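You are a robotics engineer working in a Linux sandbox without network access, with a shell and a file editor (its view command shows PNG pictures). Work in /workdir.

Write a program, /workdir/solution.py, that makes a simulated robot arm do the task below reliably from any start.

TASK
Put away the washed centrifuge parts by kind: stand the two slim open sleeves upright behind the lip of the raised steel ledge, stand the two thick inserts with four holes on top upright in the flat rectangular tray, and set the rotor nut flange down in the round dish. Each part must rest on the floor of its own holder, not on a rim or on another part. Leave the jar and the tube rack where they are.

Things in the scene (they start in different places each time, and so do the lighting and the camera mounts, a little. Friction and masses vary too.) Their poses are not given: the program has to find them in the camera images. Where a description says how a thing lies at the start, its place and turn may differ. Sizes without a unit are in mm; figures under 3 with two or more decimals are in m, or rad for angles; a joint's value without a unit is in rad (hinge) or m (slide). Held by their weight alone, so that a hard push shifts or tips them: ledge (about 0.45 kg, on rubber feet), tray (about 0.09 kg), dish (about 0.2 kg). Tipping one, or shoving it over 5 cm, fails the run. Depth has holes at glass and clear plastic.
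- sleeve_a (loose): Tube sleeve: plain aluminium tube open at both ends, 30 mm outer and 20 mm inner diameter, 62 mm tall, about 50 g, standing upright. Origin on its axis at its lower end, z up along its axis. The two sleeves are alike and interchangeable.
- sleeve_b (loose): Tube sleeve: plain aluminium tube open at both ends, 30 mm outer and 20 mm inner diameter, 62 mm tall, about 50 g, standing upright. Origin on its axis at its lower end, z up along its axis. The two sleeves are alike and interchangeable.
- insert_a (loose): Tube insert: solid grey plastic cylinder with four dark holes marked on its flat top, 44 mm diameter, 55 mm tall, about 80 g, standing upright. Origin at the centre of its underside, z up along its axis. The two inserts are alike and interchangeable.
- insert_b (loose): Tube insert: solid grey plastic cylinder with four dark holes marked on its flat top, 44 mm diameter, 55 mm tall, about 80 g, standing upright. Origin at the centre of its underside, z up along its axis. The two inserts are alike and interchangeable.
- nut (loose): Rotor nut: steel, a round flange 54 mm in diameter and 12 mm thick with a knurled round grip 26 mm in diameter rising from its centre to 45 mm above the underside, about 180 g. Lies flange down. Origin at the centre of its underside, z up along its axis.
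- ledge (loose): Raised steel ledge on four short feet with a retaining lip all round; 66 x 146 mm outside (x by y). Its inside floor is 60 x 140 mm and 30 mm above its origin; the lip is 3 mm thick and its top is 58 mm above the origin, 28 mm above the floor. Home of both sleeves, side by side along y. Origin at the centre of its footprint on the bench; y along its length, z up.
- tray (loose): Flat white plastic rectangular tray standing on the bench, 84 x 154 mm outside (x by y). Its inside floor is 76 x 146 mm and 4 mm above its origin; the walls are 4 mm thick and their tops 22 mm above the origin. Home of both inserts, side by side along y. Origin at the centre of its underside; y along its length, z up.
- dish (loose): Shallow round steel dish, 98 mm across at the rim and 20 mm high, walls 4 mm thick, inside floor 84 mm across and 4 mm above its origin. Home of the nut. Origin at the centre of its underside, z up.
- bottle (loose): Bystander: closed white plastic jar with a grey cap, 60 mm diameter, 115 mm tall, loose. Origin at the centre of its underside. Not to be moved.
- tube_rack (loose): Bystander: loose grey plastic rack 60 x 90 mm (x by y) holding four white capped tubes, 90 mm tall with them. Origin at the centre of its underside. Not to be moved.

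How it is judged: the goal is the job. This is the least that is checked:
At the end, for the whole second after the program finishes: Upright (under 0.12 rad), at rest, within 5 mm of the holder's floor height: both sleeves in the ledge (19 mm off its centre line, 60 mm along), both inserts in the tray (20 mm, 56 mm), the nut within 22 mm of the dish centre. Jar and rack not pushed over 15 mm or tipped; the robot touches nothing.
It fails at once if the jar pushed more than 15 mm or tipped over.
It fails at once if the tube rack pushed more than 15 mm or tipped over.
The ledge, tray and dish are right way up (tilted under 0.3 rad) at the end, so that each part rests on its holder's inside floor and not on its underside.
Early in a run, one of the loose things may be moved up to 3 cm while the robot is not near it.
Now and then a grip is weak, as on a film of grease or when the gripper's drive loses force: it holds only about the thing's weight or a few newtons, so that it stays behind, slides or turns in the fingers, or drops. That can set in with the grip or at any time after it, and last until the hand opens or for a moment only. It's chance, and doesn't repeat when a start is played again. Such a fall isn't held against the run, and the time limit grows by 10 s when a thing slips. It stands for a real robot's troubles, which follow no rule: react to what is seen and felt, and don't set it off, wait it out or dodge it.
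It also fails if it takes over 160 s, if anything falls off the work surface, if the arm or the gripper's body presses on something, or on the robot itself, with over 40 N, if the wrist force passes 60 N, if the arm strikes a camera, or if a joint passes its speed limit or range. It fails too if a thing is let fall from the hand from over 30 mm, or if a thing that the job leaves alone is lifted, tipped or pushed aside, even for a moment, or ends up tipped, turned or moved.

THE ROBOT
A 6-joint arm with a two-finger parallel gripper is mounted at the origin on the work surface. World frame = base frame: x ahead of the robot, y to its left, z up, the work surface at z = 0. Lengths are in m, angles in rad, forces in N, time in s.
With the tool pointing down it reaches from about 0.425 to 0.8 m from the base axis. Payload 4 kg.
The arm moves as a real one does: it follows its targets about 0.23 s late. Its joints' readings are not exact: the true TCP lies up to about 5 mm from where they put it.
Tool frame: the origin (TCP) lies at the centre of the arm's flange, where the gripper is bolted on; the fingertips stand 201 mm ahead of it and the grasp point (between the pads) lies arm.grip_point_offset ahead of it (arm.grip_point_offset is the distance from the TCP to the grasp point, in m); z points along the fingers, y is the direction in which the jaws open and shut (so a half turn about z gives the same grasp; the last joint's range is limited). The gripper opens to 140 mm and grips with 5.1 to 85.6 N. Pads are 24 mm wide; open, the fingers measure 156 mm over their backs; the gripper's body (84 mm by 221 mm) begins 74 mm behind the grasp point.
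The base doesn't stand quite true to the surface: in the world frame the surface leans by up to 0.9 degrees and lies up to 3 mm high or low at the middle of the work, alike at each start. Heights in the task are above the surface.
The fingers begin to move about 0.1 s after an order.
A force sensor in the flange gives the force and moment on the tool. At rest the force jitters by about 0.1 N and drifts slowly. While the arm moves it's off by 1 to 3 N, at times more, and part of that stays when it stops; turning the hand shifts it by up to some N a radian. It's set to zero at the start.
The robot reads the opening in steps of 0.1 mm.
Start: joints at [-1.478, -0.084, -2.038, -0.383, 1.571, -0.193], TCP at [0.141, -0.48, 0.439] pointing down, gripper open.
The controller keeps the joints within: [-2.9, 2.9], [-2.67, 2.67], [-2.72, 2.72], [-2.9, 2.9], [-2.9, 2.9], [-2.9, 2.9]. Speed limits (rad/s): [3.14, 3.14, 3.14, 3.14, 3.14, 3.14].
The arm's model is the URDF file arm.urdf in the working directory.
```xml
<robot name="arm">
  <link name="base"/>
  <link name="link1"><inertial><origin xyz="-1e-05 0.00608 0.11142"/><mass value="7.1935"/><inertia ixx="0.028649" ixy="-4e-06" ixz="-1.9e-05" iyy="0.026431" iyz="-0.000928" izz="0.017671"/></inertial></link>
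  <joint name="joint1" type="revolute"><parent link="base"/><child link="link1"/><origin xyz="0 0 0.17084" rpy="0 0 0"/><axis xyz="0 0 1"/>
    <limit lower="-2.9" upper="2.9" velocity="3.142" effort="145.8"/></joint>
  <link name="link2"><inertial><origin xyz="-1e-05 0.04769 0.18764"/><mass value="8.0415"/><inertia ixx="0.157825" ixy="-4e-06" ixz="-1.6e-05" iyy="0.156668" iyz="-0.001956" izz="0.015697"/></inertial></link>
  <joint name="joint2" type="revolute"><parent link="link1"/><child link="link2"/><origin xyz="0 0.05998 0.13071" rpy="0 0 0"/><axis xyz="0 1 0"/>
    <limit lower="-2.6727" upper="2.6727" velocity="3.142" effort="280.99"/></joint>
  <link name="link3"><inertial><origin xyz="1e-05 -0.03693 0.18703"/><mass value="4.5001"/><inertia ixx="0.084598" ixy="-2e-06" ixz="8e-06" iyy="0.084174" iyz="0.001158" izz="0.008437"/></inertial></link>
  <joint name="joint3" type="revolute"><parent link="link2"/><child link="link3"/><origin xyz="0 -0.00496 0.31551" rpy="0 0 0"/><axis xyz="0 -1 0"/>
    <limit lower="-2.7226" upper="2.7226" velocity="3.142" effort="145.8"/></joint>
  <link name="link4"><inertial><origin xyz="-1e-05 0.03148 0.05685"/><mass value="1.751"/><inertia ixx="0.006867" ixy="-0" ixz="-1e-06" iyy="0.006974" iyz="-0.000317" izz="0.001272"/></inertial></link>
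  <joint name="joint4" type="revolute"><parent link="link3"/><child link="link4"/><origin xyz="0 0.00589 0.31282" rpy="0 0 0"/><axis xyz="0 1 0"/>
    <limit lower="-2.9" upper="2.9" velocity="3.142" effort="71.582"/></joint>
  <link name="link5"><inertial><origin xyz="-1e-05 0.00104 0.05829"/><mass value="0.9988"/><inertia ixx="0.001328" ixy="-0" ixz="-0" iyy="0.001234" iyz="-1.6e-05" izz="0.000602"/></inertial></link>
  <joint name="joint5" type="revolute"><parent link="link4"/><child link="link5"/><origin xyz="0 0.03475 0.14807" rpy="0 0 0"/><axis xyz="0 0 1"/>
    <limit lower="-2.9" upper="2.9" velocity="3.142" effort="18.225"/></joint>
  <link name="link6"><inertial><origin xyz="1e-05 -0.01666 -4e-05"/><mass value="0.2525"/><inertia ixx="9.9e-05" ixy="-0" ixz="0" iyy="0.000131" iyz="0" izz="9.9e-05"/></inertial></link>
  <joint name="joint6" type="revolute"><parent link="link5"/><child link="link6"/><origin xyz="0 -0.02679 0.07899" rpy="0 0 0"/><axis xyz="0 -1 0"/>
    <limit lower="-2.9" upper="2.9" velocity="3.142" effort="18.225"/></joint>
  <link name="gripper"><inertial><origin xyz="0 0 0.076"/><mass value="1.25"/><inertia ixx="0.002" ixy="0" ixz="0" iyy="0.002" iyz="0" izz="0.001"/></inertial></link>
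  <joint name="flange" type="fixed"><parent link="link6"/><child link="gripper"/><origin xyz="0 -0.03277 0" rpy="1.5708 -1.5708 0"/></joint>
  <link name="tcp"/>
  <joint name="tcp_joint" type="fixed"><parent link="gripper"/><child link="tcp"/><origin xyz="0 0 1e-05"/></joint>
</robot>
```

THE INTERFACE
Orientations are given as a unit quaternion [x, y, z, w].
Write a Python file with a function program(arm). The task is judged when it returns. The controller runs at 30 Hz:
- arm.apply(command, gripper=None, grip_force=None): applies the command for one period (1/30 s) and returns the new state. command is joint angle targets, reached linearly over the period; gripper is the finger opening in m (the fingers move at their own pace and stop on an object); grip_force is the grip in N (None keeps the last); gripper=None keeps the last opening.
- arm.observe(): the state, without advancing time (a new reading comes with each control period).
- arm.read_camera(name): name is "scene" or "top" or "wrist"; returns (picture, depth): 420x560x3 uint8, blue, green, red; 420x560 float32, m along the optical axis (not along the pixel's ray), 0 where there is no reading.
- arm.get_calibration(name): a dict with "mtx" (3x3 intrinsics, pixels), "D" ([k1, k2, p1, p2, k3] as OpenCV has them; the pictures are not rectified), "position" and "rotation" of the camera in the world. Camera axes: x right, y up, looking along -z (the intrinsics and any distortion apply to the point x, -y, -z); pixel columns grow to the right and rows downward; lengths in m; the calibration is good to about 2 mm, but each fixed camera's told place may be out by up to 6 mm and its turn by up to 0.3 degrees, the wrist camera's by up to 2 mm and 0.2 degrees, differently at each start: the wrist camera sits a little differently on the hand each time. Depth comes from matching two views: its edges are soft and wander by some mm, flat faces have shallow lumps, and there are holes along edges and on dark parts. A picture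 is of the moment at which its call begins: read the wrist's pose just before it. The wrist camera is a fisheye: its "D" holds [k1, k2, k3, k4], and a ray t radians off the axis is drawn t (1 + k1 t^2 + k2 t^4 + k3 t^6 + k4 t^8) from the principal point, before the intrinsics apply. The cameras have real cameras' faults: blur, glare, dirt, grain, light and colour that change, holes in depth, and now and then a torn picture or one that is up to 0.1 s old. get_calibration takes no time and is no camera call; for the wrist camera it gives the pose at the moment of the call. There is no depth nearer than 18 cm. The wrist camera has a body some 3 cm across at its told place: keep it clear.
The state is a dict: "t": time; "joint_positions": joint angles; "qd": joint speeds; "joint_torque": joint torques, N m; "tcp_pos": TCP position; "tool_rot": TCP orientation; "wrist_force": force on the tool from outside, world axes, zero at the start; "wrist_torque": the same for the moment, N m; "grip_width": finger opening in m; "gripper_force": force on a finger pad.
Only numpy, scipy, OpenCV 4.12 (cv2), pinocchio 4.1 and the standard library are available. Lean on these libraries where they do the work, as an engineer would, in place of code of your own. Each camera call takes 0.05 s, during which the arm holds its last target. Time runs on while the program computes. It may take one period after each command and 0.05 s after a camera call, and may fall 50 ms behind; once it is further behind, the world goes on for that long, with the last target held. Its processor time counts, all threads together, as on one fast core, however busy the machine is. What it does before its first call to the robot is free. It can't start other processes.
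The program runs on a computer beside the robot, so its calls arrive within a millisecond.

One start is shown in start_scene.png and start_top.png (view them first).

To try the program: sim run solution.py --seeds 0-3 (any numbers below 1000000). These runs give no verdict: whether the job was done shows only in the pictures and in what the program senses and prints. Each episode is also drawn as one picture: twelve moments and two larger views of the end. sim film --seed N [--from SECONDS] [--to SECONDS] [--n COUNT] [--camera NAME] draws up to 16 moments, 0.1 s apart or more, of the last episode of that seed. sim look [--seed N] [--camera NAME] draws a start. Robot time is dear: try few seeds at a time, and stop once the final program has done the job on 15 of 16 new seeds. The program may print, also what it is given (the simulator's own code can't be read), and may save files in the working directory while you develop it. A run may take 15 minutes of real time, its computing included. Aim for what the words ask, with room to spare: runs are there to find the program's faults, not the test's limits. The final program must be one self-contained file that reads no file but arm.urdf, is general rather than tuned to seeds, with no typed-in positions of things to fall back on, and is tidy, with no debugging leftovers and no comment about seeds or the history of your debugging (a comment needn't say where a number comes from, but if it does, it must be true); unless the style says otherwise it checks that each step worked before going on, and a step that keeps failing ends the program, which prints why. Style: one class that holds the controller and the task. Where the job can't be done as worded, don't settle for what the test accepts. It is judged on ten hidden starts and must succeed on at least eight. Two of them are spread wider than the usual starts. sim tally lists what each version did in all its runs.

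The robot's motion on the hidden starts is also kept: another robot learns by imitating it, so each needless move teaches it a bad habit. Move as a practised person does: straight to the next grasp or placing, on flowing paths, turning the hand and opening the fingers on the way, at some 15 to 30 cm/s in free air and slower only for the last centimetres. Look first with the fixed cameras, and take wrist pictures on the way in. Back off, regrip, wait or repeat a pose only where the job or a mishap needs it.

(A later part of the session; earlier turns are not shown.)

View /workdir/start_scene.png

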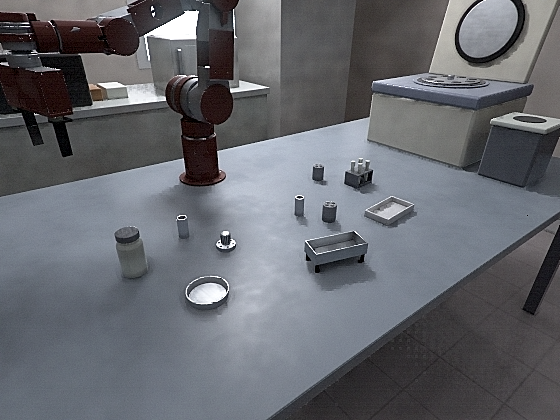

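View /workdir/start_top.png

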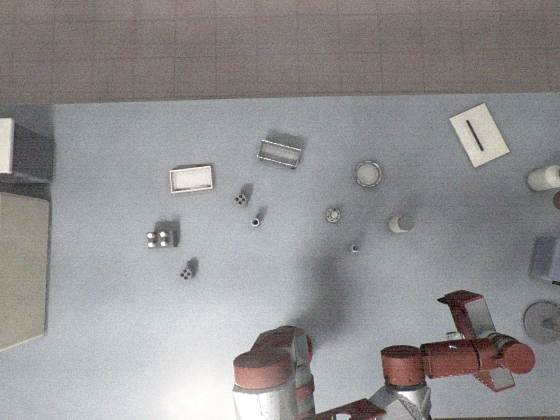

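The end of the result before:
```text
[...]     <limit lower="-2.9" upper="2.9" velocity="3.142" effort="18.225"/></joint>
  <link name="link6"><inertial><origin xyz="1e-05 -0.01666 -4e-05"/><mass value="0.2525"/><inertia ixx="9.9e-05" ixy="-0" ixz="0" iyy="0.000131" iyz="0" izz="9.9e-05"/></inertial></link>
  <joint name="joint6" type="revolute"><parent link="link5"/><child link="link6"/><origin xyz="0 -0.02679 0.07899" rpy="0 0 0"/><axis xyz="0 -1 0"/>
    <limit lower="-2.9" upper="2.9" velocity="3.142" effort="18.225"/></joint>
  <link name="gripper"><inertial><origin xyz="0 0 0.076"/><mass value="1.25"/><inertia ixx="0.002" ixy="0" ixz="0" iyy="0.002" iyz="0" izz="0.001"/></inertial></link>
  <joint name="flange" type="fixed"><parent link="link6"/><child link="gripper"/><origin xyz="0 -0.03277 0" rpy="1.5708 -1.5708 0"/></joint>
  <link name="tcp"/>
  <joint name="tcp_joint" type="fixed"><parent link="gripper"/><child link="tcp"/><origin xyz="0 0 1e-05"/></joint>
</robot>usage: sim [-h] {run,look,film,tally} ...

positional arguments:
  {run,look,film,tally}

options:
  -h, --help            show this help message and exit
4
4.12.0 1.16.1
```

```bash
cd /workdir; sim run --help; sim look --help; sim film --help; ls pics; mkdir -p dev data
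cat > dev/probe.py <<'E'
import numpy as np, pickle, time, os
def program(arm):
    print([a for a in dir(arm) if not a.startswith('_')], arm.grip_point_offset)
    s=arm.observe(); print(s)
    d={'s':s}
    for n in ('top','scene','wrist'):
        d[n]=[(arm.get_calibration(n),)+tuple(arm.read_camera(n)) for i in range(3)]
        print(n,d[n][0][0])
    pickle.dump(d,open('data/start_%d.pkl'%int(time.time()*1000),'wb'))
E
sim run dev/probe.py --seeds 0-5; ls data pics
```

```text
usage: sim run [-h] [--seeds SEEDS] [--film] program

positional arguments:
  program

options:
  -h, --help     show this help message and exit
  --seeds SEEDS
  --film
usage: sim look [-h] [--seed SEED] [--camera CAMERA]

options:
  -h, --help       show this help message and exit
  --seed SEED
  --camera CAMERA
usage: sim film [-h] [--seed SEED] [--from START] [--to STOP] [--n N]
                [--camera CAMERA]

options:
  -h, --help       show this help message and exit
  --seed SEED
  --from START
  --to STOP
  --n N
  --camera CAMERA
seed 0: ran (1.75 s)
  peaks (forces smoothed over 0.04 s; joint_speed as a share of its limit): {'wrist_N': 0.08, 'joint_speed': 0.0}
  printed:
    ['PlanningError', 'apply', 'get_calibration', 'grip_point_offset', 'observe', 'read_camera'] 0.1894
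    {'t': 0.0, 'joint_positions': array([-1.47742949, -0.08378099, -2.04723195, -0.3785721 ,  1.57085327,
           -0.1925044 ]), 'qd': array([-6.71858272e-04,  7.96129059e-05,  3.88012283e-04, -6.40003127e-04,
           -1.78477974e-03,  1.11857127e-04]), 'joint_torque': array([-1.10582511e-01, -2.61170928e+01,  2.57586468e+01, -6.08076618e+00,
           -1.40613146e-02,  2.34614441e-03]), 'tcp_pos': array([ 0.14081901, -0.47776127,  0.43349357]), 'tool_rot': array([ 0.80060274, -0.59915413, -0.00470497, -0.00523858]), 'wrist_force': array([0., 0., 0.]), 'wrist_torque': array([-3.59308362e-05, -5.05558344e-04,  3.05817500e-04]), 'gripper_force': 0.0, 'grip_width': 0.14050100000000001}
    top {'mtx': array([[343.6125 ,   0.     , 283.945  ],
           [  0.     , 343.0525 , 212.02875],
           [  0.     ,   0.     ,   1.     ]]), 'D': array([-5.397e-02,  6.045e-02, -7.000e-05,  4.300e-04, -1.970e-02]), 'position': array([ 0.35770606, -0.0162987 ,  1.26541702]), 'rotation': array([-0.04010768,  0.04355075,  0.70836753, -0.70335635])}
    scene {'mtx': array([[361.725 ,   0.    , 275.3875],
           [  0.    , 361.725 , 216.5   ],
           [  0.    ,   0.    ,   1.    ]]), 'D': array([0.05, 0.  , 0.  , 0.  , 0.  ]), 'position': array([ 1.20561185, -0.57327706,  0.58295914]), 'rotation': array([0.44332347, 0.21265731, 0.38178628, 0.78261127])}
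    wrist {'mtx': array([[133.4375 ,   0.     , 280.375  ],
           [  0.     , 133.175  , 207.44375],
           [  0.     ,   0.     ,   1.     ]]), 'D': array([ 0.1013, -0.0175,  0.    ,  0.    ]), 'position': array([ 0.14492222, -0.54584351,  0.41244858]), 'rotation': array([ 0.01551828, -0.11857993,  0.98264385, -0.1418064 ])}
seed 1: ran (1.75 s)
  peaks (forces smoothed over 0.04 s; joint_speed as a share of its limit): {'wrist_N': 0.08, 'joint_speed': 0.0}
  printed:
    ['PlanningError', 'apply', 'get_calibration', 'grip_point_offset', 'observe', 'read_camera'] 0.1894
    {'t': 0.0, 'joint_positions': array([-1.47742761, -0.08377926, -2.04723458, -0.37857397,  1.5708538 ,
           -0.19249942]), 'qd': array([-1.31213647e-03,  5.30964381e-04,  5.24572585e-04, -2.93188856e-04,
           -3.08537971e-06,  9.19741174e-04]), 'joint_torque': array([-1.09355860e-01, -2.61245103e+01,  2.57614464e+01, -6.07992613e+00,
           -7.81057546e-03,  5.35110321e-03]), 'tcp_pos': array([ 0.14081993, -0.47776087,  0.4334918 ]), 'tool_rot': array([ 0.8006018 , -0.59915537, -0.00470562, -0.00523966]), 'wrist_force': array([0., 0., 0.]), 'wrist_torque': array([0.00585971, 0.00390625, 0.002208  ]), 'gripper_force': 0.0, 'grip_width': 0.14050100000000001}
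    top {'mtx': array([[343.6125 ,   0.     , 283.945  ],
           [  0.     , 343.0525 , 212.02875],
           [  0.     ,   0.     ,   1.     ]]), 'D': array([-5.397e-02,  6.045e-02, -7.000e-05,  4.300e-04, -1.970e-02]), 'position': array([ 0.3400414, -0.0056671,  1.2863136]), 'rotation': array([-0.04469471,  0.04501457,  0.71273776, -0.69855634])}
    scene {'mtx': array([[361.725 ,   0.    , 275.3875],
           [  0.    , 361.725 , 216.5   ],
           [  0.    ,   0.    ,   1.    ]]), 'D': array([0.05, 0.  , 0.  , 0.  , 0.  ]), 'position': array([ 1.20869514, -0.59479873,  0.54466722]), 'rotation': array([0.46046319, 0.21271019, 0.37148753, 0.77764069])}
    wrist {'mtx': array([[133.4375 ,   0.     , 280.375  ],
           [  0.     , 133.175  , 207.44375],
           [  0.     ,   0.     ,   1.     ]]), 'D': array([ 0.1013, -0.0175,  0.    ,  0.    ]), 'position': array([ 0.14492241, -0.5458435 ,  0.41244698]), 'rotation': array([ 0.01551828, -0.11857993,  0.98264385, -0.1418064 ])}
seed 2: ran (1.75 s)
  peaks (forces smoothed over 0.04 s; joint_speed as a share of its limit): {'wrist_N': 0.08, 'joint_speed': 0.0}
  printed:
    ['PlanningError', 'apply', 'get_calibration', 'grip_point_offset', 'observe', 'read_camera'] 0.1894
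    {'t': 0.0, 'joint_positions': array([-1.47742508, -0.0837792 , -2.04723337, -0.37857227,  1.57085175,
           -0.19249791]), 'qd': array([-1.42759883e-03, -4.71177687e-05,  1.90401845e-03,  7.94110725e-05,
           -4.51724009e-04, -5.68958138e-04]), 'joint_torque': array([-1.10562190e-01, -2.61294965e+01,  2.57584257e+01, -6.08087894e+00,
           -1.35480450e-02, -3.99112259e-03]), 'tcp_pos': array([ 0.14082103, -0.47776065,  0.43349201]), 'tool_rot': array([ 0.80060211, -0.59915495, -0.00470658, -0.00523916]), 'wrist_force': array([0., 0., 0.]), 'wrist_torque': array([-8.99531765e-05,  8.51287651e-04,  6.41950443e-04]), 'gripper_force': 0.0, 'grip_width': 0.14050100000000001}
    top {'mtx': array([[343.6125 ,   0.     , 283.945  ],
           [  0.     , 343.0525 , 212.02875],
           [  0.     ,   0.     ,   1.     ]]), 'D': array([-5.397e-02,  6.045e-02, -7.000e-05,  4.300e-04, -1.970e-02]), 'position': array([0.3514305 , 0.0113032 , 1.29166152]), 'rotation': array([ 0.03403717, -0.05279786, -0.70002868,  0.71134641])}
    scene {'mtx': array([[361.725 ,   0.    , 275.3875],
           [  0.    , 361.725 , 216.5   ],
           [  0.    ,   0.    ,   1.    ]]), 'D': array([0.05, 0.  , 0.  , 0.  , 0.  ]), 'position': array([ 1.22502729, -0.56716001,  0.56885753]), 'rotation': array([0.4391726 , 0.22440672, 0.37914781, 0.78295338])}
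    wrist {'mtx': array([[133.4375 ,   0.     , 280.375  ],
           [  0.     , 133.175  , 207.44375],
           [  0.     ,   0.     ,   1.     ]]), 'D': array([ 0.1013, -0.0175,  0.    ,  0.    ]), 'position': array([ 0.14492384, -0.54584512,  0.41244483]), 'rotation': array([ 0.01551828, -0.11857993,  0.98264385, -0.1418064 ])}
seed 3: ran (1.75 s)
  peaks (forces smoothed over 0.04 s; joint_speed as a share of its limit): {'wrist_N': 0.08, 'joint_speed': 0.0}
  printed:
    ['PlanningError', 'apply', 'get_calibration', 'grip_point_offset', 'observe', 'read_camera'] 0.1894
    {'t': 0.0, 'joint_positions': array([-1.4774269 , -0.08377954, -2.04723525, -0.37857249,  1.57085633,
           -0.19250041]), 'qd': array([-0.00158008,  0.00083036,  0.00141656,  0.00026372, -0.00119566,
           -0.00035153]), 'joint_torque': array([-1.15296563e-01, -2.61378737e+01,  2.57571513e+01, -6.07453281e+00,
           -1.08787636e-02, -7.27679896e-04]), 'tcp_pos': array([ 0.14082039, -0.47776051,  0.43349125]), 'tool_rot': array([ 0.8006023 , -0.59915469, -0.00470532, -0.0052412 ]), 'wrist_force': array([0., 0., 0.]), 'wrist_torque': array([-0.00461302,  0.00072253,  0.00351662]), 'gripper_force': 0.0, 'grip_width': 0.14050100000000001}
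    top {'mtx': array([[343.6125 ,   0.     , 283.945  ],
           [  0.     , 343.0525 , 212.02875],
           [  0.     ,   0.     ,   1.     ]]), 'D': array([-5.397e-02,  6.045e-02, -7.000e-05,  4.300e-04, -1.970e-02]), 'position': array([ 0.36445278, -0.00549228,  1.29271764]), 'rotation': array([ 0.03533736, -0.03165067, -0.69807031,  0.71445598])}
    scene {'mtx': array([[361.725 ,   0.    , 275.3875],
           [  0.    , 361.725 , 216.5   ],
           [  0.    ,   0.    ,   1.    ]]), 'D': array([0.05, 0.  , 0.  , 0.  , 0.  ]), 'position': array([ 1.22424134, -0.5825971 ,  0.57016997]), 'rotation': array([0.44239981, 0.21753665, 0.38111656, 0.78211916])}
    wrist {'mtx': array([[133.4375 ,   0.     , 280.375  ],
           [  0.     , 133.175  , 207.44375],
           [  0.     ,   0.     ,   1.     ]]), 'D': array([ 0.1013, -0.0175,  0.    ,  0.    ]), 'position': array([ 0.14492278, -0.54584413,  0.41244765]), 'rotation': array([ 0.01551828, -0.11857993,  0.98264385, -0.1418064 ])}
seed 4: ran (1.75 s)
  peaks (forces smoothed over 0.04 s; joint_speed as a share of its limit): {'wrist_N': 0.08, 'joint_speed': 0.0}
  printed:
    ['PlanningError', 'apply', 'get_calibration', 'grip_point_offset', 'observe', 'read_camera'] 0.1894
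    {'t': 0.0, 'joint_positions': array([-1.47742717, -0.08377919, -2.0472339 , -0.37857098,  1.57085419,
           -0.19250054]), 'qd': array([-0.00123605,  0.000587  ,  0.00105187, -0.00066794, -0.0014401 ,
            0.0003321 ]), 'joint_torque': array([-1.11548678e-01, -2.61338854e+01,  2.57571260e+01, -6.07863576e+00,
           -1.86067992e-02, -3.01190329e-03]), 'tcp_pos': array([ 0.14082016, -0.47776075,  0.43349143]), 'tool_rot': array([ 0.80060226, -0.59915474, -0.00470628, -0.00524068]), 'wrist_force': array([0., 0., 0.]), 'wrist_torque': array([ 0.00081831, -0.00153052,  0.00716208]), 'gripper_force': 0.0, 'grip_width': 0.14050100000000001}
    top {'mtx': array([[343.6125 ,   0.     , 283.945  ],
           [  0.     , 343.0525 , 212.02875],
           [  0.     ,   0.     ,   1.     ]]), 'D': array([-5.397e-02,  6.045e-02, -7.000e-05,  4.300e-04, -1.970e-02]), 'position': array([ 0.34107167, -0.0187604 ,  1.28974722]), 'rotation': array([ 0.04968369, -0.04186024, -0.70157829,  0.70962466])}
    scene {'mtx': array([[361.725 ,   0.    , 275.3875],
           [  0.    , 361.725 , 216.5   ],
           [  0.    ,   0.    ,   1.    ]]), 'D': array([0.05, 0.  , 0.  , 0.  , 0.  ]), 'position': array([ 1.22181573, -0.55751536,  0.56972137]), 'rotation': array([0.45003044, 0.22569782, 0.38036052, 0.7757957 ])}
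    wrist {'mtx': array([[133.4375 ,   0.     , 280.375  ],
           [  0.     , 133.175  , 207.44375],
           [  0.     ,   0.     ,   1.     ]]), 'D': array([ 0.1013, -0.0175,  0.    ,  0.    ]), 'position': array([ 0.14492197, -0.54584287,  0.41244692]), 'rotation': array([ 0.01551828, -0.11857993,  0.98264385, -0.1418064 ])}
seed 5: ran (1.75 s)
  peaks (forces smoothed over 0.04 s; joint_speed as a share of its limit): {'wrist_N': 0.08, 'joint_speed': 0.0}
  printed:
    ['PlanningError', 'apply', 'get_calibration', 'grip_point_offset', 'observe', 'read_camera'] 0.1894
    {'t': 0.0, 'joint_positions': array([-1.47742676, -0.08378118, -2.04723439, -0.37857536,  1.57085455,
           -0.1925029 ]), 'qd': array([-8.83266916e-04,  1.34491626e-03,  8.63828685e-04, -1.08104714e-03,
           -7.27390801e-04,  9.72993142e-05]), 'joint_torque': array([-1.10989160e-01, -2.61442527e+01,  2.57514603e+01, -6.07602859e+00,
           -2.01249974e-02,  2.71699931e-03]), 'tcp_pos': array([ 0.14082036, -0.47776062,  0.43349315]), 'tool_rot': array([ 0.80060311, -0.59915364, -0.00470417, -0.00523862]), 'wrist_force': array([0., 0., 0.]), 'wrist_torque': array([-0.00689272, -0.00242425, -0.00058805]), 'gripper_force': 0.0, 'grip_width': 0.14050100000000001}
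    top {'mtx': array([[343.6125 ,   0.     , 283.945  ],
           [  0.     , 343.0525 , 212.02875],
           [  0.     ,   0.     ,   1.     ]]), 'D': array([-5.397e-02,  6.045e-02, -7.000e-05,  4.300e-04, -1.970e-02]), 'position': array([0.35006212, 0.00615089, 1.27741754]), 'rotation': array([-0.0335242 ,  0.04717346,  0.71128101, -0.70052132])}
    scene {'mtx': array([[361.725 ,   0.    , 275.3875],
           [  0.    , 361.725 , 216.5   ],
           [  0.    ,   0.    ,   1.    ]]), 'D': array([0.05, 0.  , 0.  , 0.  , 0.  ]), 'position': array([ 1.21205002, -0.58552155,  0.56891552]), 'rotation': array([0.45299723, 0.20925224, 0.38162653, 0.77805411])}
    wrist {'mtx': array([[133.4375 ,   0.     , 280.375  ],
           [  0.     , 133.175  , 207.44375],
           [  0.     ,   0.     ,   1.     ]]), 'D': array([ 0.1013, -0.0175,  0.    ,  0.    ]), 'position': array([ 0.14492377, -0.54584521,  0.41244589]), 'rotation': array([ 0.01551828, -0.11857993,  0.98264385, -0.1418064 ])}
6 run
data:
start_1799223031591.pkl
start_1799223031640.pkl
start_1799223031642.pkl
start_1799223031658.pkl
start_1799223036130.pkl
start_1799223036145.pkl

pics:
```

```bash
cd /workdir; ls pics . ; cat > dev/v1.py <<'E'
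import pickle,glob,numpy as np,cv2
from scipy.spatial.transform import Rotation as Rot
fs=sorted(glob.glob('data/start_*.pkl'))
def cloud(cal,dep):
    v,u=np.mgrid[:420,:560]
    p=cv2.undistortPoints(np.stack([u,v],-1).reshape(-1,1,2).astype(np.float64),cal['mtx'],cal['D']).reshape(420,560,2)
    r=np.stack([p[...,0],-p[...,1],-np.ones((420,560))],-1)*dep[...,None]
    return r@Rot.from_quat(cal['rotation']).as_matrix().T+cal['position']
rows=[]
for f in fs:
    d=pickle.load(open(f,'rb'))
    row=[]
    for n,sl in(('top',np.s_[100:330,100:480]),('scene',np.s_[130:360,80:460])):
        cal,im,dep=d[n][0]
        P=cloud(cal,dep)
        h=cv2.applyColorMap(np.clip((P[...,2]+.02)/.12*255,0,255).astype(np.uint8),cv2.COLORMAP_TURBO); h[dep==0]=0
        row+=[im[sl],h[sl]]
    rows.append(np.hstack(row))
cv2.imwrite('dev/a.png',np.vstack(rows))
d=pickle.load(open(fs[0],'rb'))
cal,im,dep=d['wrist'][0]
h=cv2.applyColorMap(np.clip(dep/.8*255,0,255).astype(np.uint8),cv2.COLORMAP_TURBO); h[dep==0]=0
cv2.imwrite('dev/b.png',cv2.resize(np.hstack([im,h]),None,fx=1.5,fy=1.5))
s=d['s'];R=Rot.from_quat(s['tool_rot']).as_matrix()
print(R.T@(cal['position']-s['tcp_pos']));print(R.T@Rot.from_quat(cal['rotation']).as_matrix());print(R)
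E
python3 dev/v1.py
```

View /workdir/dev/a.png

View /workdir/dev/b.png

```text
.:
arm.urdf
data
dev
pics
start_scene.png
start_top.png

pics:
[0.06676149 0.01531974 0.02008111]
[[ 4.20721593e-04  9.74587930e-01  2.24004890e-01]
 [ 9.99999842e-01 -4.93654379e-04  2.69583727e-04]
 [ 3.73314041e-04  2.24004741e-01 -9.74587983e-01]]
[[ 0.28198303 -0.95941857 -0.00125359]
 [-0.95931993 -0.28197237  0.01403066]
 [-0.01381476 -0.00275382 -0.99990078]]
```

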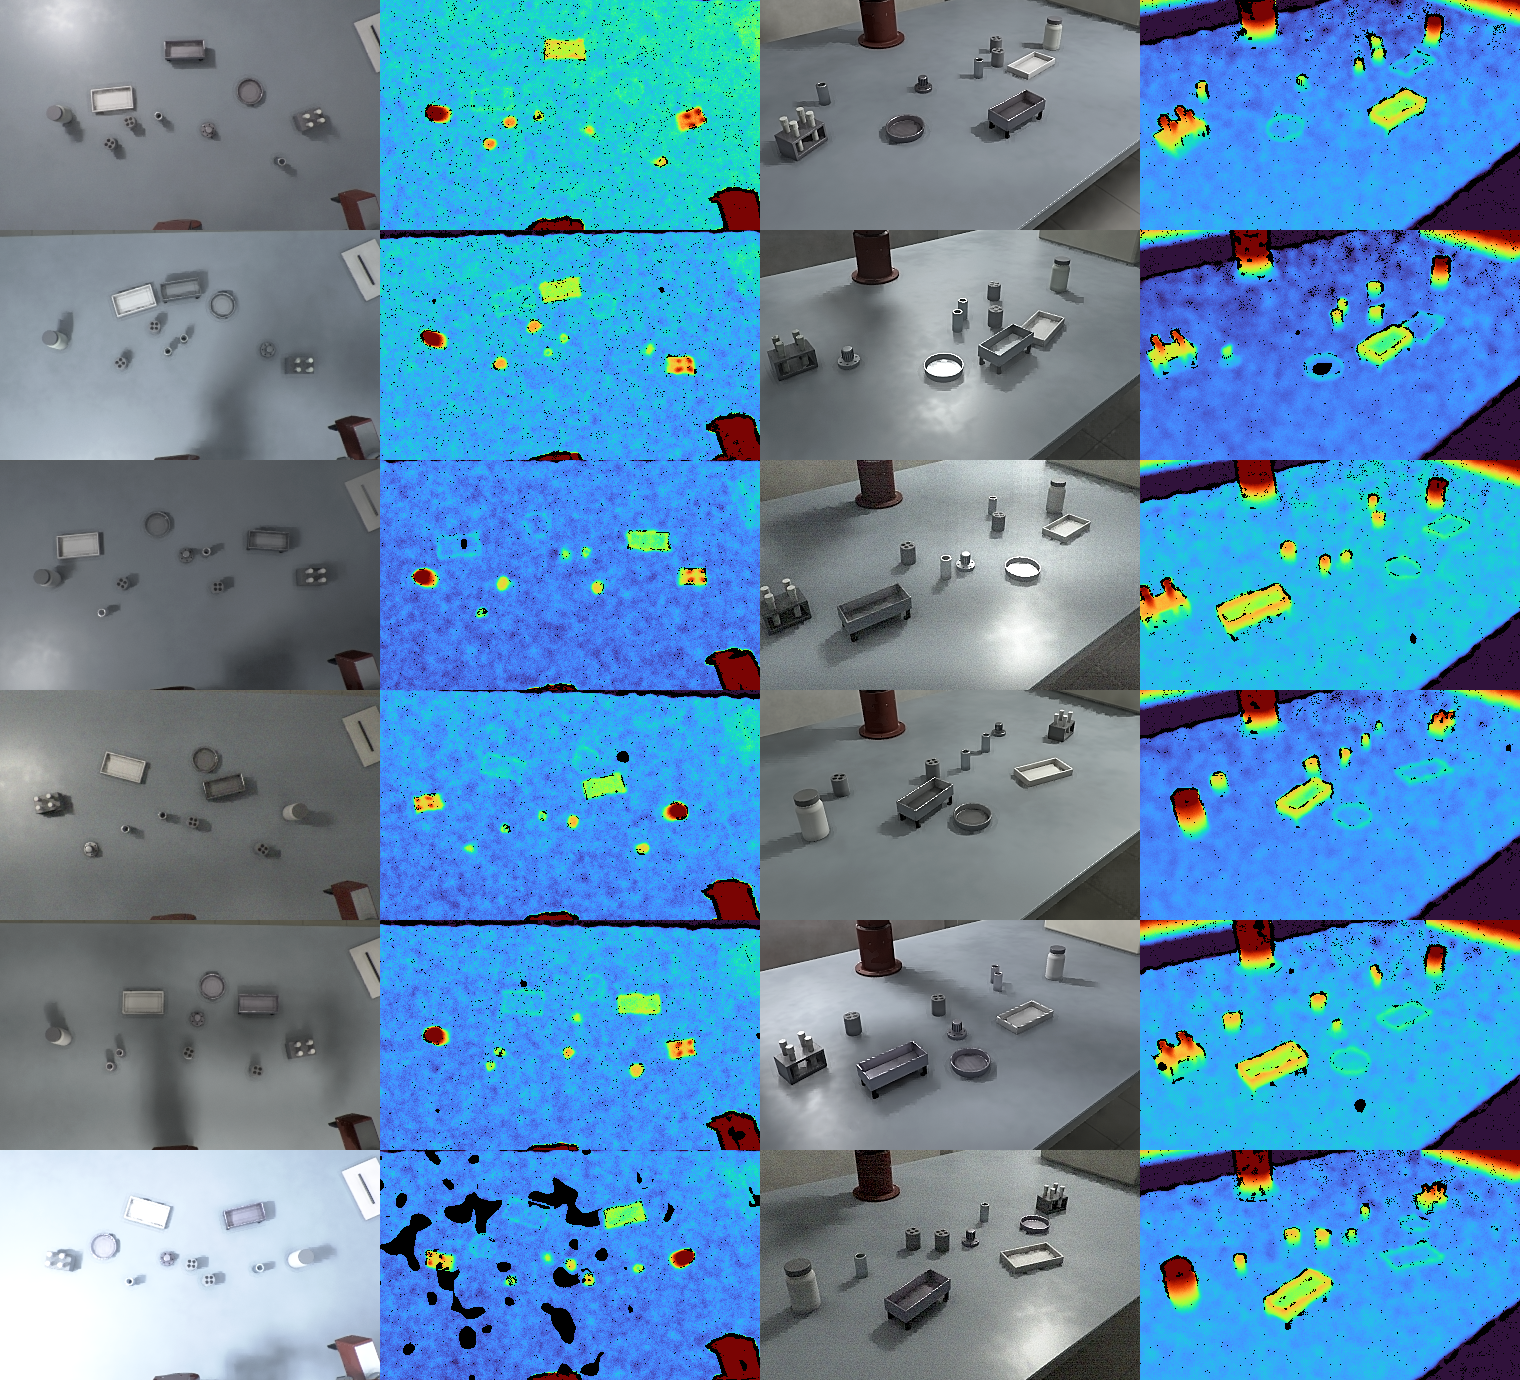

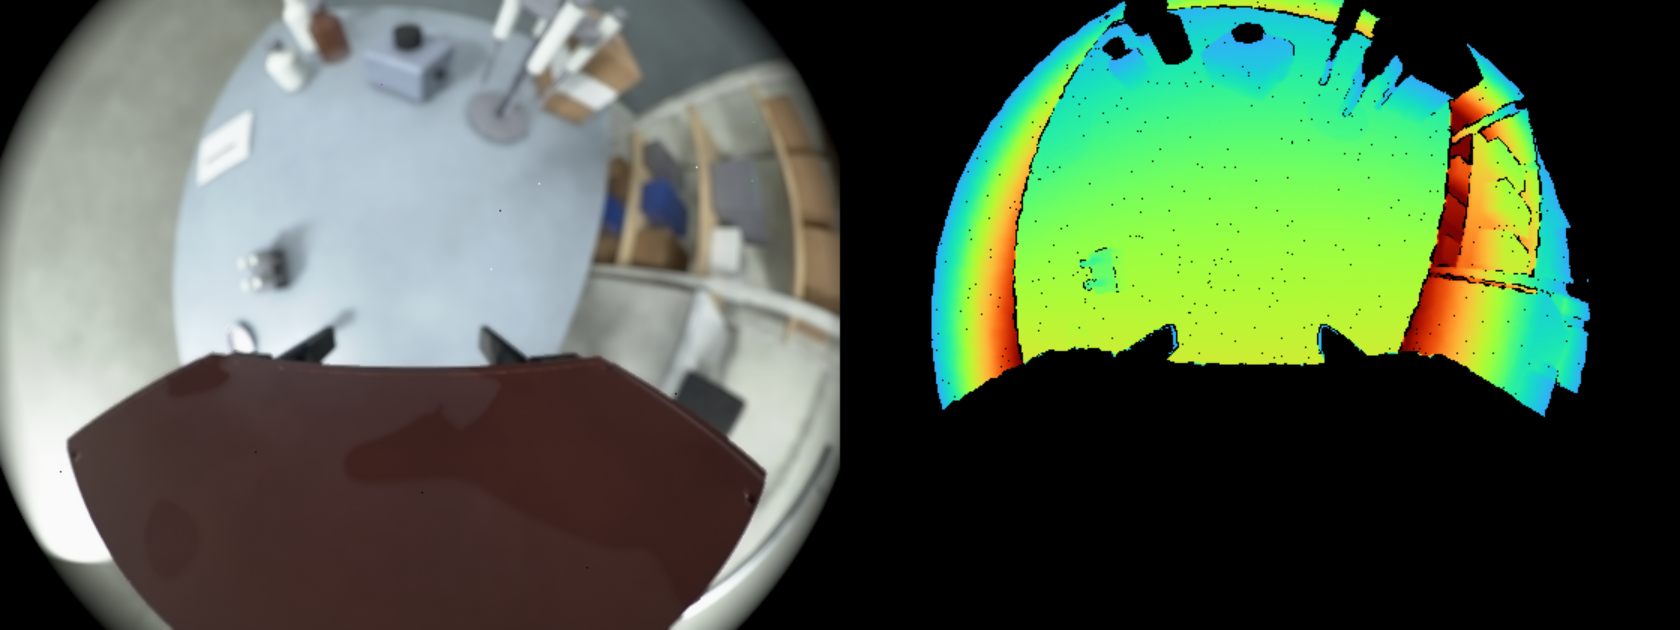

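```bash
cd /workdir; cat > dev/probe2.py <<'E'
import numpy as np, pickle, time, os, pinocchio as pin
from scipy.spatial.transform import Rotation as Rot
m=pin.buildModelFromUrdf('arm.urdf');dt=m.createData();fid=m.getFrameId('tcp')
def ik(q,p,R):
    for i in range(30):
        pin.framesForwardKinematics(m,dt,q);M=dt.oMf[fid]
        e=np.r_[p-M.translation,pin.log3(R@M.rotation.T)]
        if np.linalg.norm(e)<1e-6:break
        J=pin.computeFrameJacobian(m,dt,q,fid,pin.LOCAL_WORLD_ALIGNED)
        q=q+np.linalg.solve(J.T@J+1e-6*np.eye(6),J.T@e)
    return q
def down(y): return np.array([[np.cos(y),np.sin(y),0],[np.sin(y),-np.cos(y),0],[0,0,-1]])
def program(arm):
    s=arm.observe(); d={'s':s,'w':[],'log':[]}
    for n in ('top','scene'):
        d[n]=[(arm.get_calibration(n),)+tuple(arm.read_camera(n)) for i in range(3)]
    q=s['joint_positions'].copy()
    cur=np.array([np.hypot(*s['tcp_pos'][:2]),np.arctan2(s['tcp_pos'][1],s['tcp_pos'][0]),s['tcp_pos'][2]])
    def pic(tag):
        st=arm.observe();d['w'].append((arm.get_calibration('wrist'),)+tuple(arm.read_camera('wrist'))+(st,tag))
    for g,T,gr in(([.55,-.5,.38],2,.07),([.55,0,.35],1.5,.07),([.55,.5,.345],1.5,.07),([.63,.25,.345],1.2,.0),([.63,-.25,.345],1.8,.07)):
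        g=np.array(g);n=int(T*30)
        for i in range(n+20):
            u=min(1,(i+1)/n);u=u**3*(10-15*u+6*u*u);c=cur+(g-cur)*u
            p=np.array([c[0]*np.cos(c[1]),c[0]*np.sin(c[1]),c[2]])
            q=ik(q,p,down(c[1]));st=arm.apply(q,gripper=gr);d['log'].append((q.copy(),p,st))
            if i==n*2//3:pic('move')
        pic('still');cur=g
    for n in ('top','scene'):
        d[n+'_end']=[(arm.get_calibration(n),)+tuple(arm.read_camera(n))]
    pickle.dump(d,open('data/sweep_%d.pkl'%int(time.time()*1000),'wb'))
E
sim run dev/probe2.py --seeds 6-8; ls data pics
```

```text
seed 6: ran (13.53 s)
  peaks (forces smoothed over 0.04 s; joint_speed as a share of its limit): {'wrist_N': 1.95, 'joint_speed': 0.23}
seed 7: ran (13.53 s)
  peaks (forces smoothed over 0.04 s; joint_speed as a share of its limit): {'wrist_N': 1.95, 'joint_speed': 0.23}
seed 8: ran (13.53 s)
  peaks (forces smoothed over 0.04 s; joint_speed as a share of its limit): {'wrist_N': 1.95, 'joint_speed': 0.23}
seed 6 drawn, picture: /workdir/pics/film_9_6.png
seed 7 drawn, picture: /workdir/pics/film_9_7.png
seed 8 drawn, picture: /workdir/pics/film_9_8.png
3 run
data:
start_1799223031591.pkl
start_1799223031640.pkl
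start_1799223031642.pkl
start_1799223031658.pkl
start_1799223036130.pkl
start_1799223036145.pkl
sweep_1799223109094.pkl
sweep_1799223109251.pkl

pics:
film_9_6.png
film_9_7.png
film_9_8.png
```

```bash
cd /workdir; cat > dev/common.py <<'E'
import pickle,glob,numpy as np,cv2
from scipy.spatial.transform import Rotation as Rot
def rays(cal):
    v,u=np.mgrid[:420,:560]
    if len(cal['D'])==5:
        p=cv2.undistortPoints(np.stack([u,v],-1).reshape(-1,1,2).astype(np.float64),cal['mtx'],cal['D']).reshape(420,560,2)
    else:
        K=cal['mtx'];x=(u-K[0,2])/K[0,0];y=(v-K[1,2])/K[1,1];r=np.hypot(x,y)+1e-9
        t=np.linspace(0,1.5,500);k=cal['D'];td=t*(1+k[0]*t**2+k[1]*t**4)
        s=np.tan(np.interp(r,td,t))/r;p=np.stack([x*s,y*s],-1)
    return np.stack([p[...,0],-p[...,1],-np.ones((420,560))],-1)
def cloud(cal,dep):
    return (rays(cal)*dep[...,None])@Rot.from_quat(cal['rotation']).as_matrix().T+cal['position']
def col(z,dep,lo=-.02,hi=.1):
    h=cv2.applyColorMap(np.clip((z-lo)/(hi-lo)*255,0,255).astype(np.uint8),cv2.COLORMAP_TURBO); h[dep==0]=0;return h
E
cat > dev/v2.py <<'E'
from common import *
d=pickle.load(open(sorted(glob.glob('data/sweep*'))[0],'rb'))
rows=[]
for i in (1,2,3,7):
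    cal,im,dep,st,tag=d['w'][i];P=cloud(cal,dep);sl=np.s_[60:260,90:470]
    rows.append(np.hstack([im[sl],col(P[...,2],dep)[sl]]))
cv2.imwrite('dev/a.png',cv2.resize(np.vstack(rows),None,fx=2,fy=2,interpolation=cv2.INTER_NEAREST))
np.set_printoptions(precision=4,suppress=True,linewidth=200)
for k,(q,p,s) in enumerate(d['log']):
    if k%8==0: print(round(s['t'],2),p,(s['tcp_pos']-p)*1000,(s['joint_positions']-q)*1000,s['wrist_force'].round(2),s['grip_width'],s['gripper_force'])
E
python3 dev/v2.py
```

View /workdir/dev/a.png

View /workdir/pics/film_9_6.png

```text
0.33 [ 0.1408 -0.4778  0.4335] [-0.039  -0.0101 -0.0006] [-0.0854 -1.593   9.6264 25.3122  0.0331  0.7587] [-0.25  0.26  0.23] 0.14050100000000001 0.0
0.6 [ 0.1512 -0.476   0.4321] [-9.5129 -1.064   0.6627] [-19.555   -7.5071  -0.6201  11.8624  -0.0611  -0.0596] [-0.8   0.26 -0.46] 0.10540300000000001 0.0
0.87 [ 0.1958 -0.466   0.4259] [-36.0606  -8.0896   4.0544] [-74.7587 -23.5135  -5.9227  19.9154  -0.2036  -2.396 ] [-1.91 -0.48 -0.96] 0.070414 0.0
1.13 [ 0.2735 -0.4377  0.415 ] [-61.8267 -23.4909   8.0782] [-131.4218  -41.1663  -10.3885   32.3525   -0.1878   -3.657 ] [-1.27 -0.2   0.07] 0.069978 0.0
1.4 [ 0.3612 -0.3863  0.4018] [-69.6943 -42.4914   9.783 ] [-158.4355  -49.6413  -14.8549   36.6973   -0.0536   -4.1726] [-0.98 -0.21 -0.61] 0.069978 0.0
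1.67 [ 0.4316 -0.3252  0.3899] [-55.855  -50.1237   8.4903] [-142.2992  -44.3409  -15.8388   31.0238    0.1285   -3.6918] [-1.51 -0.12  1.01] 0.069978 0.0
1.98 [ 0.4708 -0.2797  0.3825] [-28.9034 -34.2466   4.4312] [-83.5271 -25.5468 -10.8256  17.4698   0.6171  -2.3491] [-0.13  0.79 -0.49] 0.069978 0.0
2.25 [ 0.4824 -0.2641  0.3801] [ -9.4915 -12.5151   0.6007] [-29.1183  -8.15    -4.7197   6.6132   0.7358  -1.0435] [-1.42  1.93  0.09] 0.069978 0.0
2.52 [ 0.4827 -0.2637  0.38  ] [-1.2223 -1.6996  0.021 ] [-3.869  -0.9187 -0.5891  0.8328  0.0754 -0.1982] [-1.58  1.64  0.34] 0.069978 0.0
2.78 [ 0.4827 -0.2637  0.38  ] [-0.3041 -0.483   0.0417] [-1.0415 -0.1761 -0.0684  0.0895 -0.0507 -0.0421] [-1.74  1.79  0.61] 0.069978 0.0
3.1 [ 0.4827 -0.2637  0.38  ] [-0.0697 -0.1166  0.0118] [-0.2431 -0.034  -0.0042  0.0203 -0.0481 -0.0093] [-1.4   1.37 -0.02] 0.069978 0.0
3.37 [ 0.4901 -0.2496  0.3783] [ -6.5571 -12.649    1.7083] [-25.8516  -2.9318   2.6674   5.1937  -0.2288   0.0011] [-1.85 -0.36  0.24] 0.069978 0.0
3.63 [ 0.5147 -0.1938  0.3716] [-19.0235 -44.9486   5.6948] [-88.6516 -10.4083   8.6112  18.1203  -0.3531   0.0049] [-2.71  0.88 -1.2 ] 0.069978 0.0
3.9 [ 0.5392 -0.1084  0.3619] [-18.0305 -67.9927   7.997 ] [-127.8666  -15.7105   11.4745   26.4699   -0.1853    0.002 ] [-2.89 -0.17  1.35] 0.069978 0.0
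4.22 [ 0.549  -0.0335  0.3537] [ -4.4115 -44.8514   5.1137] [-81.965  -10.6508   7.1567  17.7887   0.6375  -0.0141] [-1.59  1.16 -0.5 ] 0.069978 0.0
4.48 [ 0.55   -0.0017  0.3502] [ -0.3968 -23.7128   2.784 ] [-43.0877  -5.649    4.0448   9.5813   0.2997  -0.005 ] [-2.    0.74 -0.92] 0.069978 0.0
4.75 [0.55 0.   0.35] [ 0.0631 -3.1653  0.4315] [-5.7553 -0.74    0.7312  1.3744  0.2186 -0.0031] [-2.43  0.91  0.16] 0.069978 0.0
5.02 [0.55 0.   0.35] [ 0.0341 -0.7626  0.1261] [-1.3728 -0.12    0.1858  0.1142 -0.022   0.0004] [-2.28  0.38  1.08] 0.069978 0.0
5.28 [0.55 0.   0.35] [ 0.0093 -0.2215  0.0334] [-0.3969 -0.026   0.0436  0.005  -0.0262 -0.0006] [-2.97  0.7   0.75] 0.069978 0.0
5.6 [0.5499 0.0116 0.3498] [  0.1348 -10.7583   0.2076] [-19.5401  -0.4095   0.2805   0.6414  -0.1632   0.0034] [-3.03  0.26 -0.06] 0.069978 0.0
5.87 [0.5459 0.0669 0.3488] [  3.65   -44.4151   0.8309] [-81.0018  -1.7573   1.0678   2.733   -0.3362   0.0038] [-1.79 -0.5   0.41] 0.069978 0.0
6.13 [0.5284 0.1526 0.3472] [ 15.0263 -67.5646   1.3185] [-125.8891   -2.8045    1.6665    4.3105   -0.1899   -0.0001] [-2.47  0.03  0.6 ] 0.069978 0.0
6.45 [0.5009 0.2271 0.3457] [ 17.6335 -43.7434   0.9118] [-85.796   -2.0092   1.1035   3.0411   0.2298  -0.0071] [-1.99  1.52  0.67] 0.069978 0.0
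6.72 [0.4842 0.2609 0.3451] [ 12.4715 -24.628    0.5222] [-50.2258  -1.2448   0.5796   1.857    0.2215  -0.0033] [-3.93  0.48 -0.62] 0.069978 0.0
6.98 [0.4827 0.2637 0.345 ] [ 1.9481 -3.6173  0.0753] [-7.4954 -0.2169  0.0638  0.3163  0.2036 -0.0063] [-3.45  0.57  0.77] 0.069978 0.0
7.25 [0.4827 0.2637 0.345 ] [ 0.4256 -0.7566  0.0171] [-1.579   0.0004  0.0472  0.0204  0.0408 -0.0032] [-3.29  0.44  0.57] 0.069978 0.0
7.52 [0.4827 0.2637 0.345 ] [ 0.1302 -0.2329 -0.    ] [-0.4798  0.0089  0.0108  0.0008 -0.0411 -0.0026] [-3.2   1.07  0.84] 0.069978 0.0
7.83 [0.49   0.2592 0.345 ] [-7.1901  4.4417 -0.2477] [ 11.9032 -11.121  -15.4232  -3.8826  -0.0058  -1.2352] [-3.31  0.98  0.57] 0.049377000000000004 0.0
8.1 [0.5291 0.2321 0.345 ] [-31.3259  22.5026  -0.034 ] [ 53.7751 -50.0731 -69.3192 -19.3393   0.1829  -5.5447] [-4.91  1.68  0.09] 0.0016350000000000002 0.0
8.37 [0.5801 0.1879 0.345 ] [-39.4895  35.266   -0.3255] [ 71.4692 -65.5534 -96.7162 -30.611    0.0517  -6.8767] [-2.23  0.48 -2.05] 0.000436 0.0
8.68 [0.6079 0.1587 0.345 ] [-18.5932  19.7064  -1.2232] [ 35.5113 -31.4067 -51.1839 -17.9601  -0.489   -3.2599] [-3.4   1.39 -1.  ] 0.000436 0.0
8.95 [0.6104 0.1559 0.345 ] [-3.0439  3.1201 -0.4862] [ 5.5499 -5.0054 -9.0409 -3.3723 -0.6791 -0.577 ] [-2.77  0.54  0.5 ] 0.000436 0.0
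9.22 [0.6104 0.1559 0.345 ] [-0.5043  0.7927 -0.0121] [ 1.3507 -0.7696 -1.1754 -0.3366 -0.0431 -0.0497] [-3.31  1.02 -0.08] 0.000436 0.0
9.48 [0.6104 0.1559 0.345 ] [-0.1246  0.2531  0.0107] [ 0.4251 -0.1773 -0.2196 -0.0282 -0.0116 -0.0046] [-3.71  1.15  0.26] 0.000436 0.0
9.8 [0.6118 0.1504 0.345 ] [-1.3213  5.2241 -0.0018] [ 8.5443 -0.0358 -0.0478  0.0045  0.0629 -0.0048] [-3.67  1.09  0.17] 0.021037 0.0
10.07 [0.6195 0.1144 0.345 ] [-6.2061 29.5866  0.0069] [47.9581 -0.0408 -0.0326  0.0122  0.3126 -0.0023] [-2.82  1.23 -0.46] 0.068452 0.0
10.33 [0.6285 0.0431 0.345 ] [-6.4517 56.6363  0.0134] [90.4869  0.0172  0.0503  0.001   0.2806 -0.0032] [-2.97  1.78 -1.16] 0.069978 0.0
10.6 [ 0.6285 -0.0431  0.345 ] [ 1.0155 68.229   0.0307] [108.3572   0.0785   0.1578  -0.0145   0.1528  -0.0012] [-2.72  1.02  0.03] 0.069978 0.0
10.92 [ 0.6195 -0.1144  0.345 ] [ 6.3794 42.1519  0.0176] [67.7395  0.1787  0.2501 -0.0357 -0.4668  0.0079] [-1.46  0.26 -0.17] 0.069978 0.0
11.18 [ 0.6118 -0.1504  0.345 ] [ 5.9837 26.5836 -0.0261] [43.2944  0.1936  0.1971  0.0032 -0.2962  0.0023] [-2.77 -1.59 -0.62] 0.069978 0.0
11.45 [ 0.6104 -0.1559  0.345 ] [1.4085 5.3944 0.0071] [ 8.8842  0.1554  0.2084 -0.0141 -0.23    0.0018] [-3.96 -0.47  0.19] 0.069978 0.0
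11.72 [ 0.6104 -0.1559  0.345 ] [ 0.3205  1.0705 -0.0093] [1.7814 0.1457 0.1712 0.0056 0.0214 0.0024] [-3.75 -0.17  0.58] 0.069978 0.0
11.98 [ 0.6104 -0.1559  0.345 ] [ 0.1294  0.3124 -0.0017] [ 0.5401  0.1402  0.1767 -0.0013  0.029   0.0002] [-4.29 -0.15  0.17] 0.069978 0.0
```

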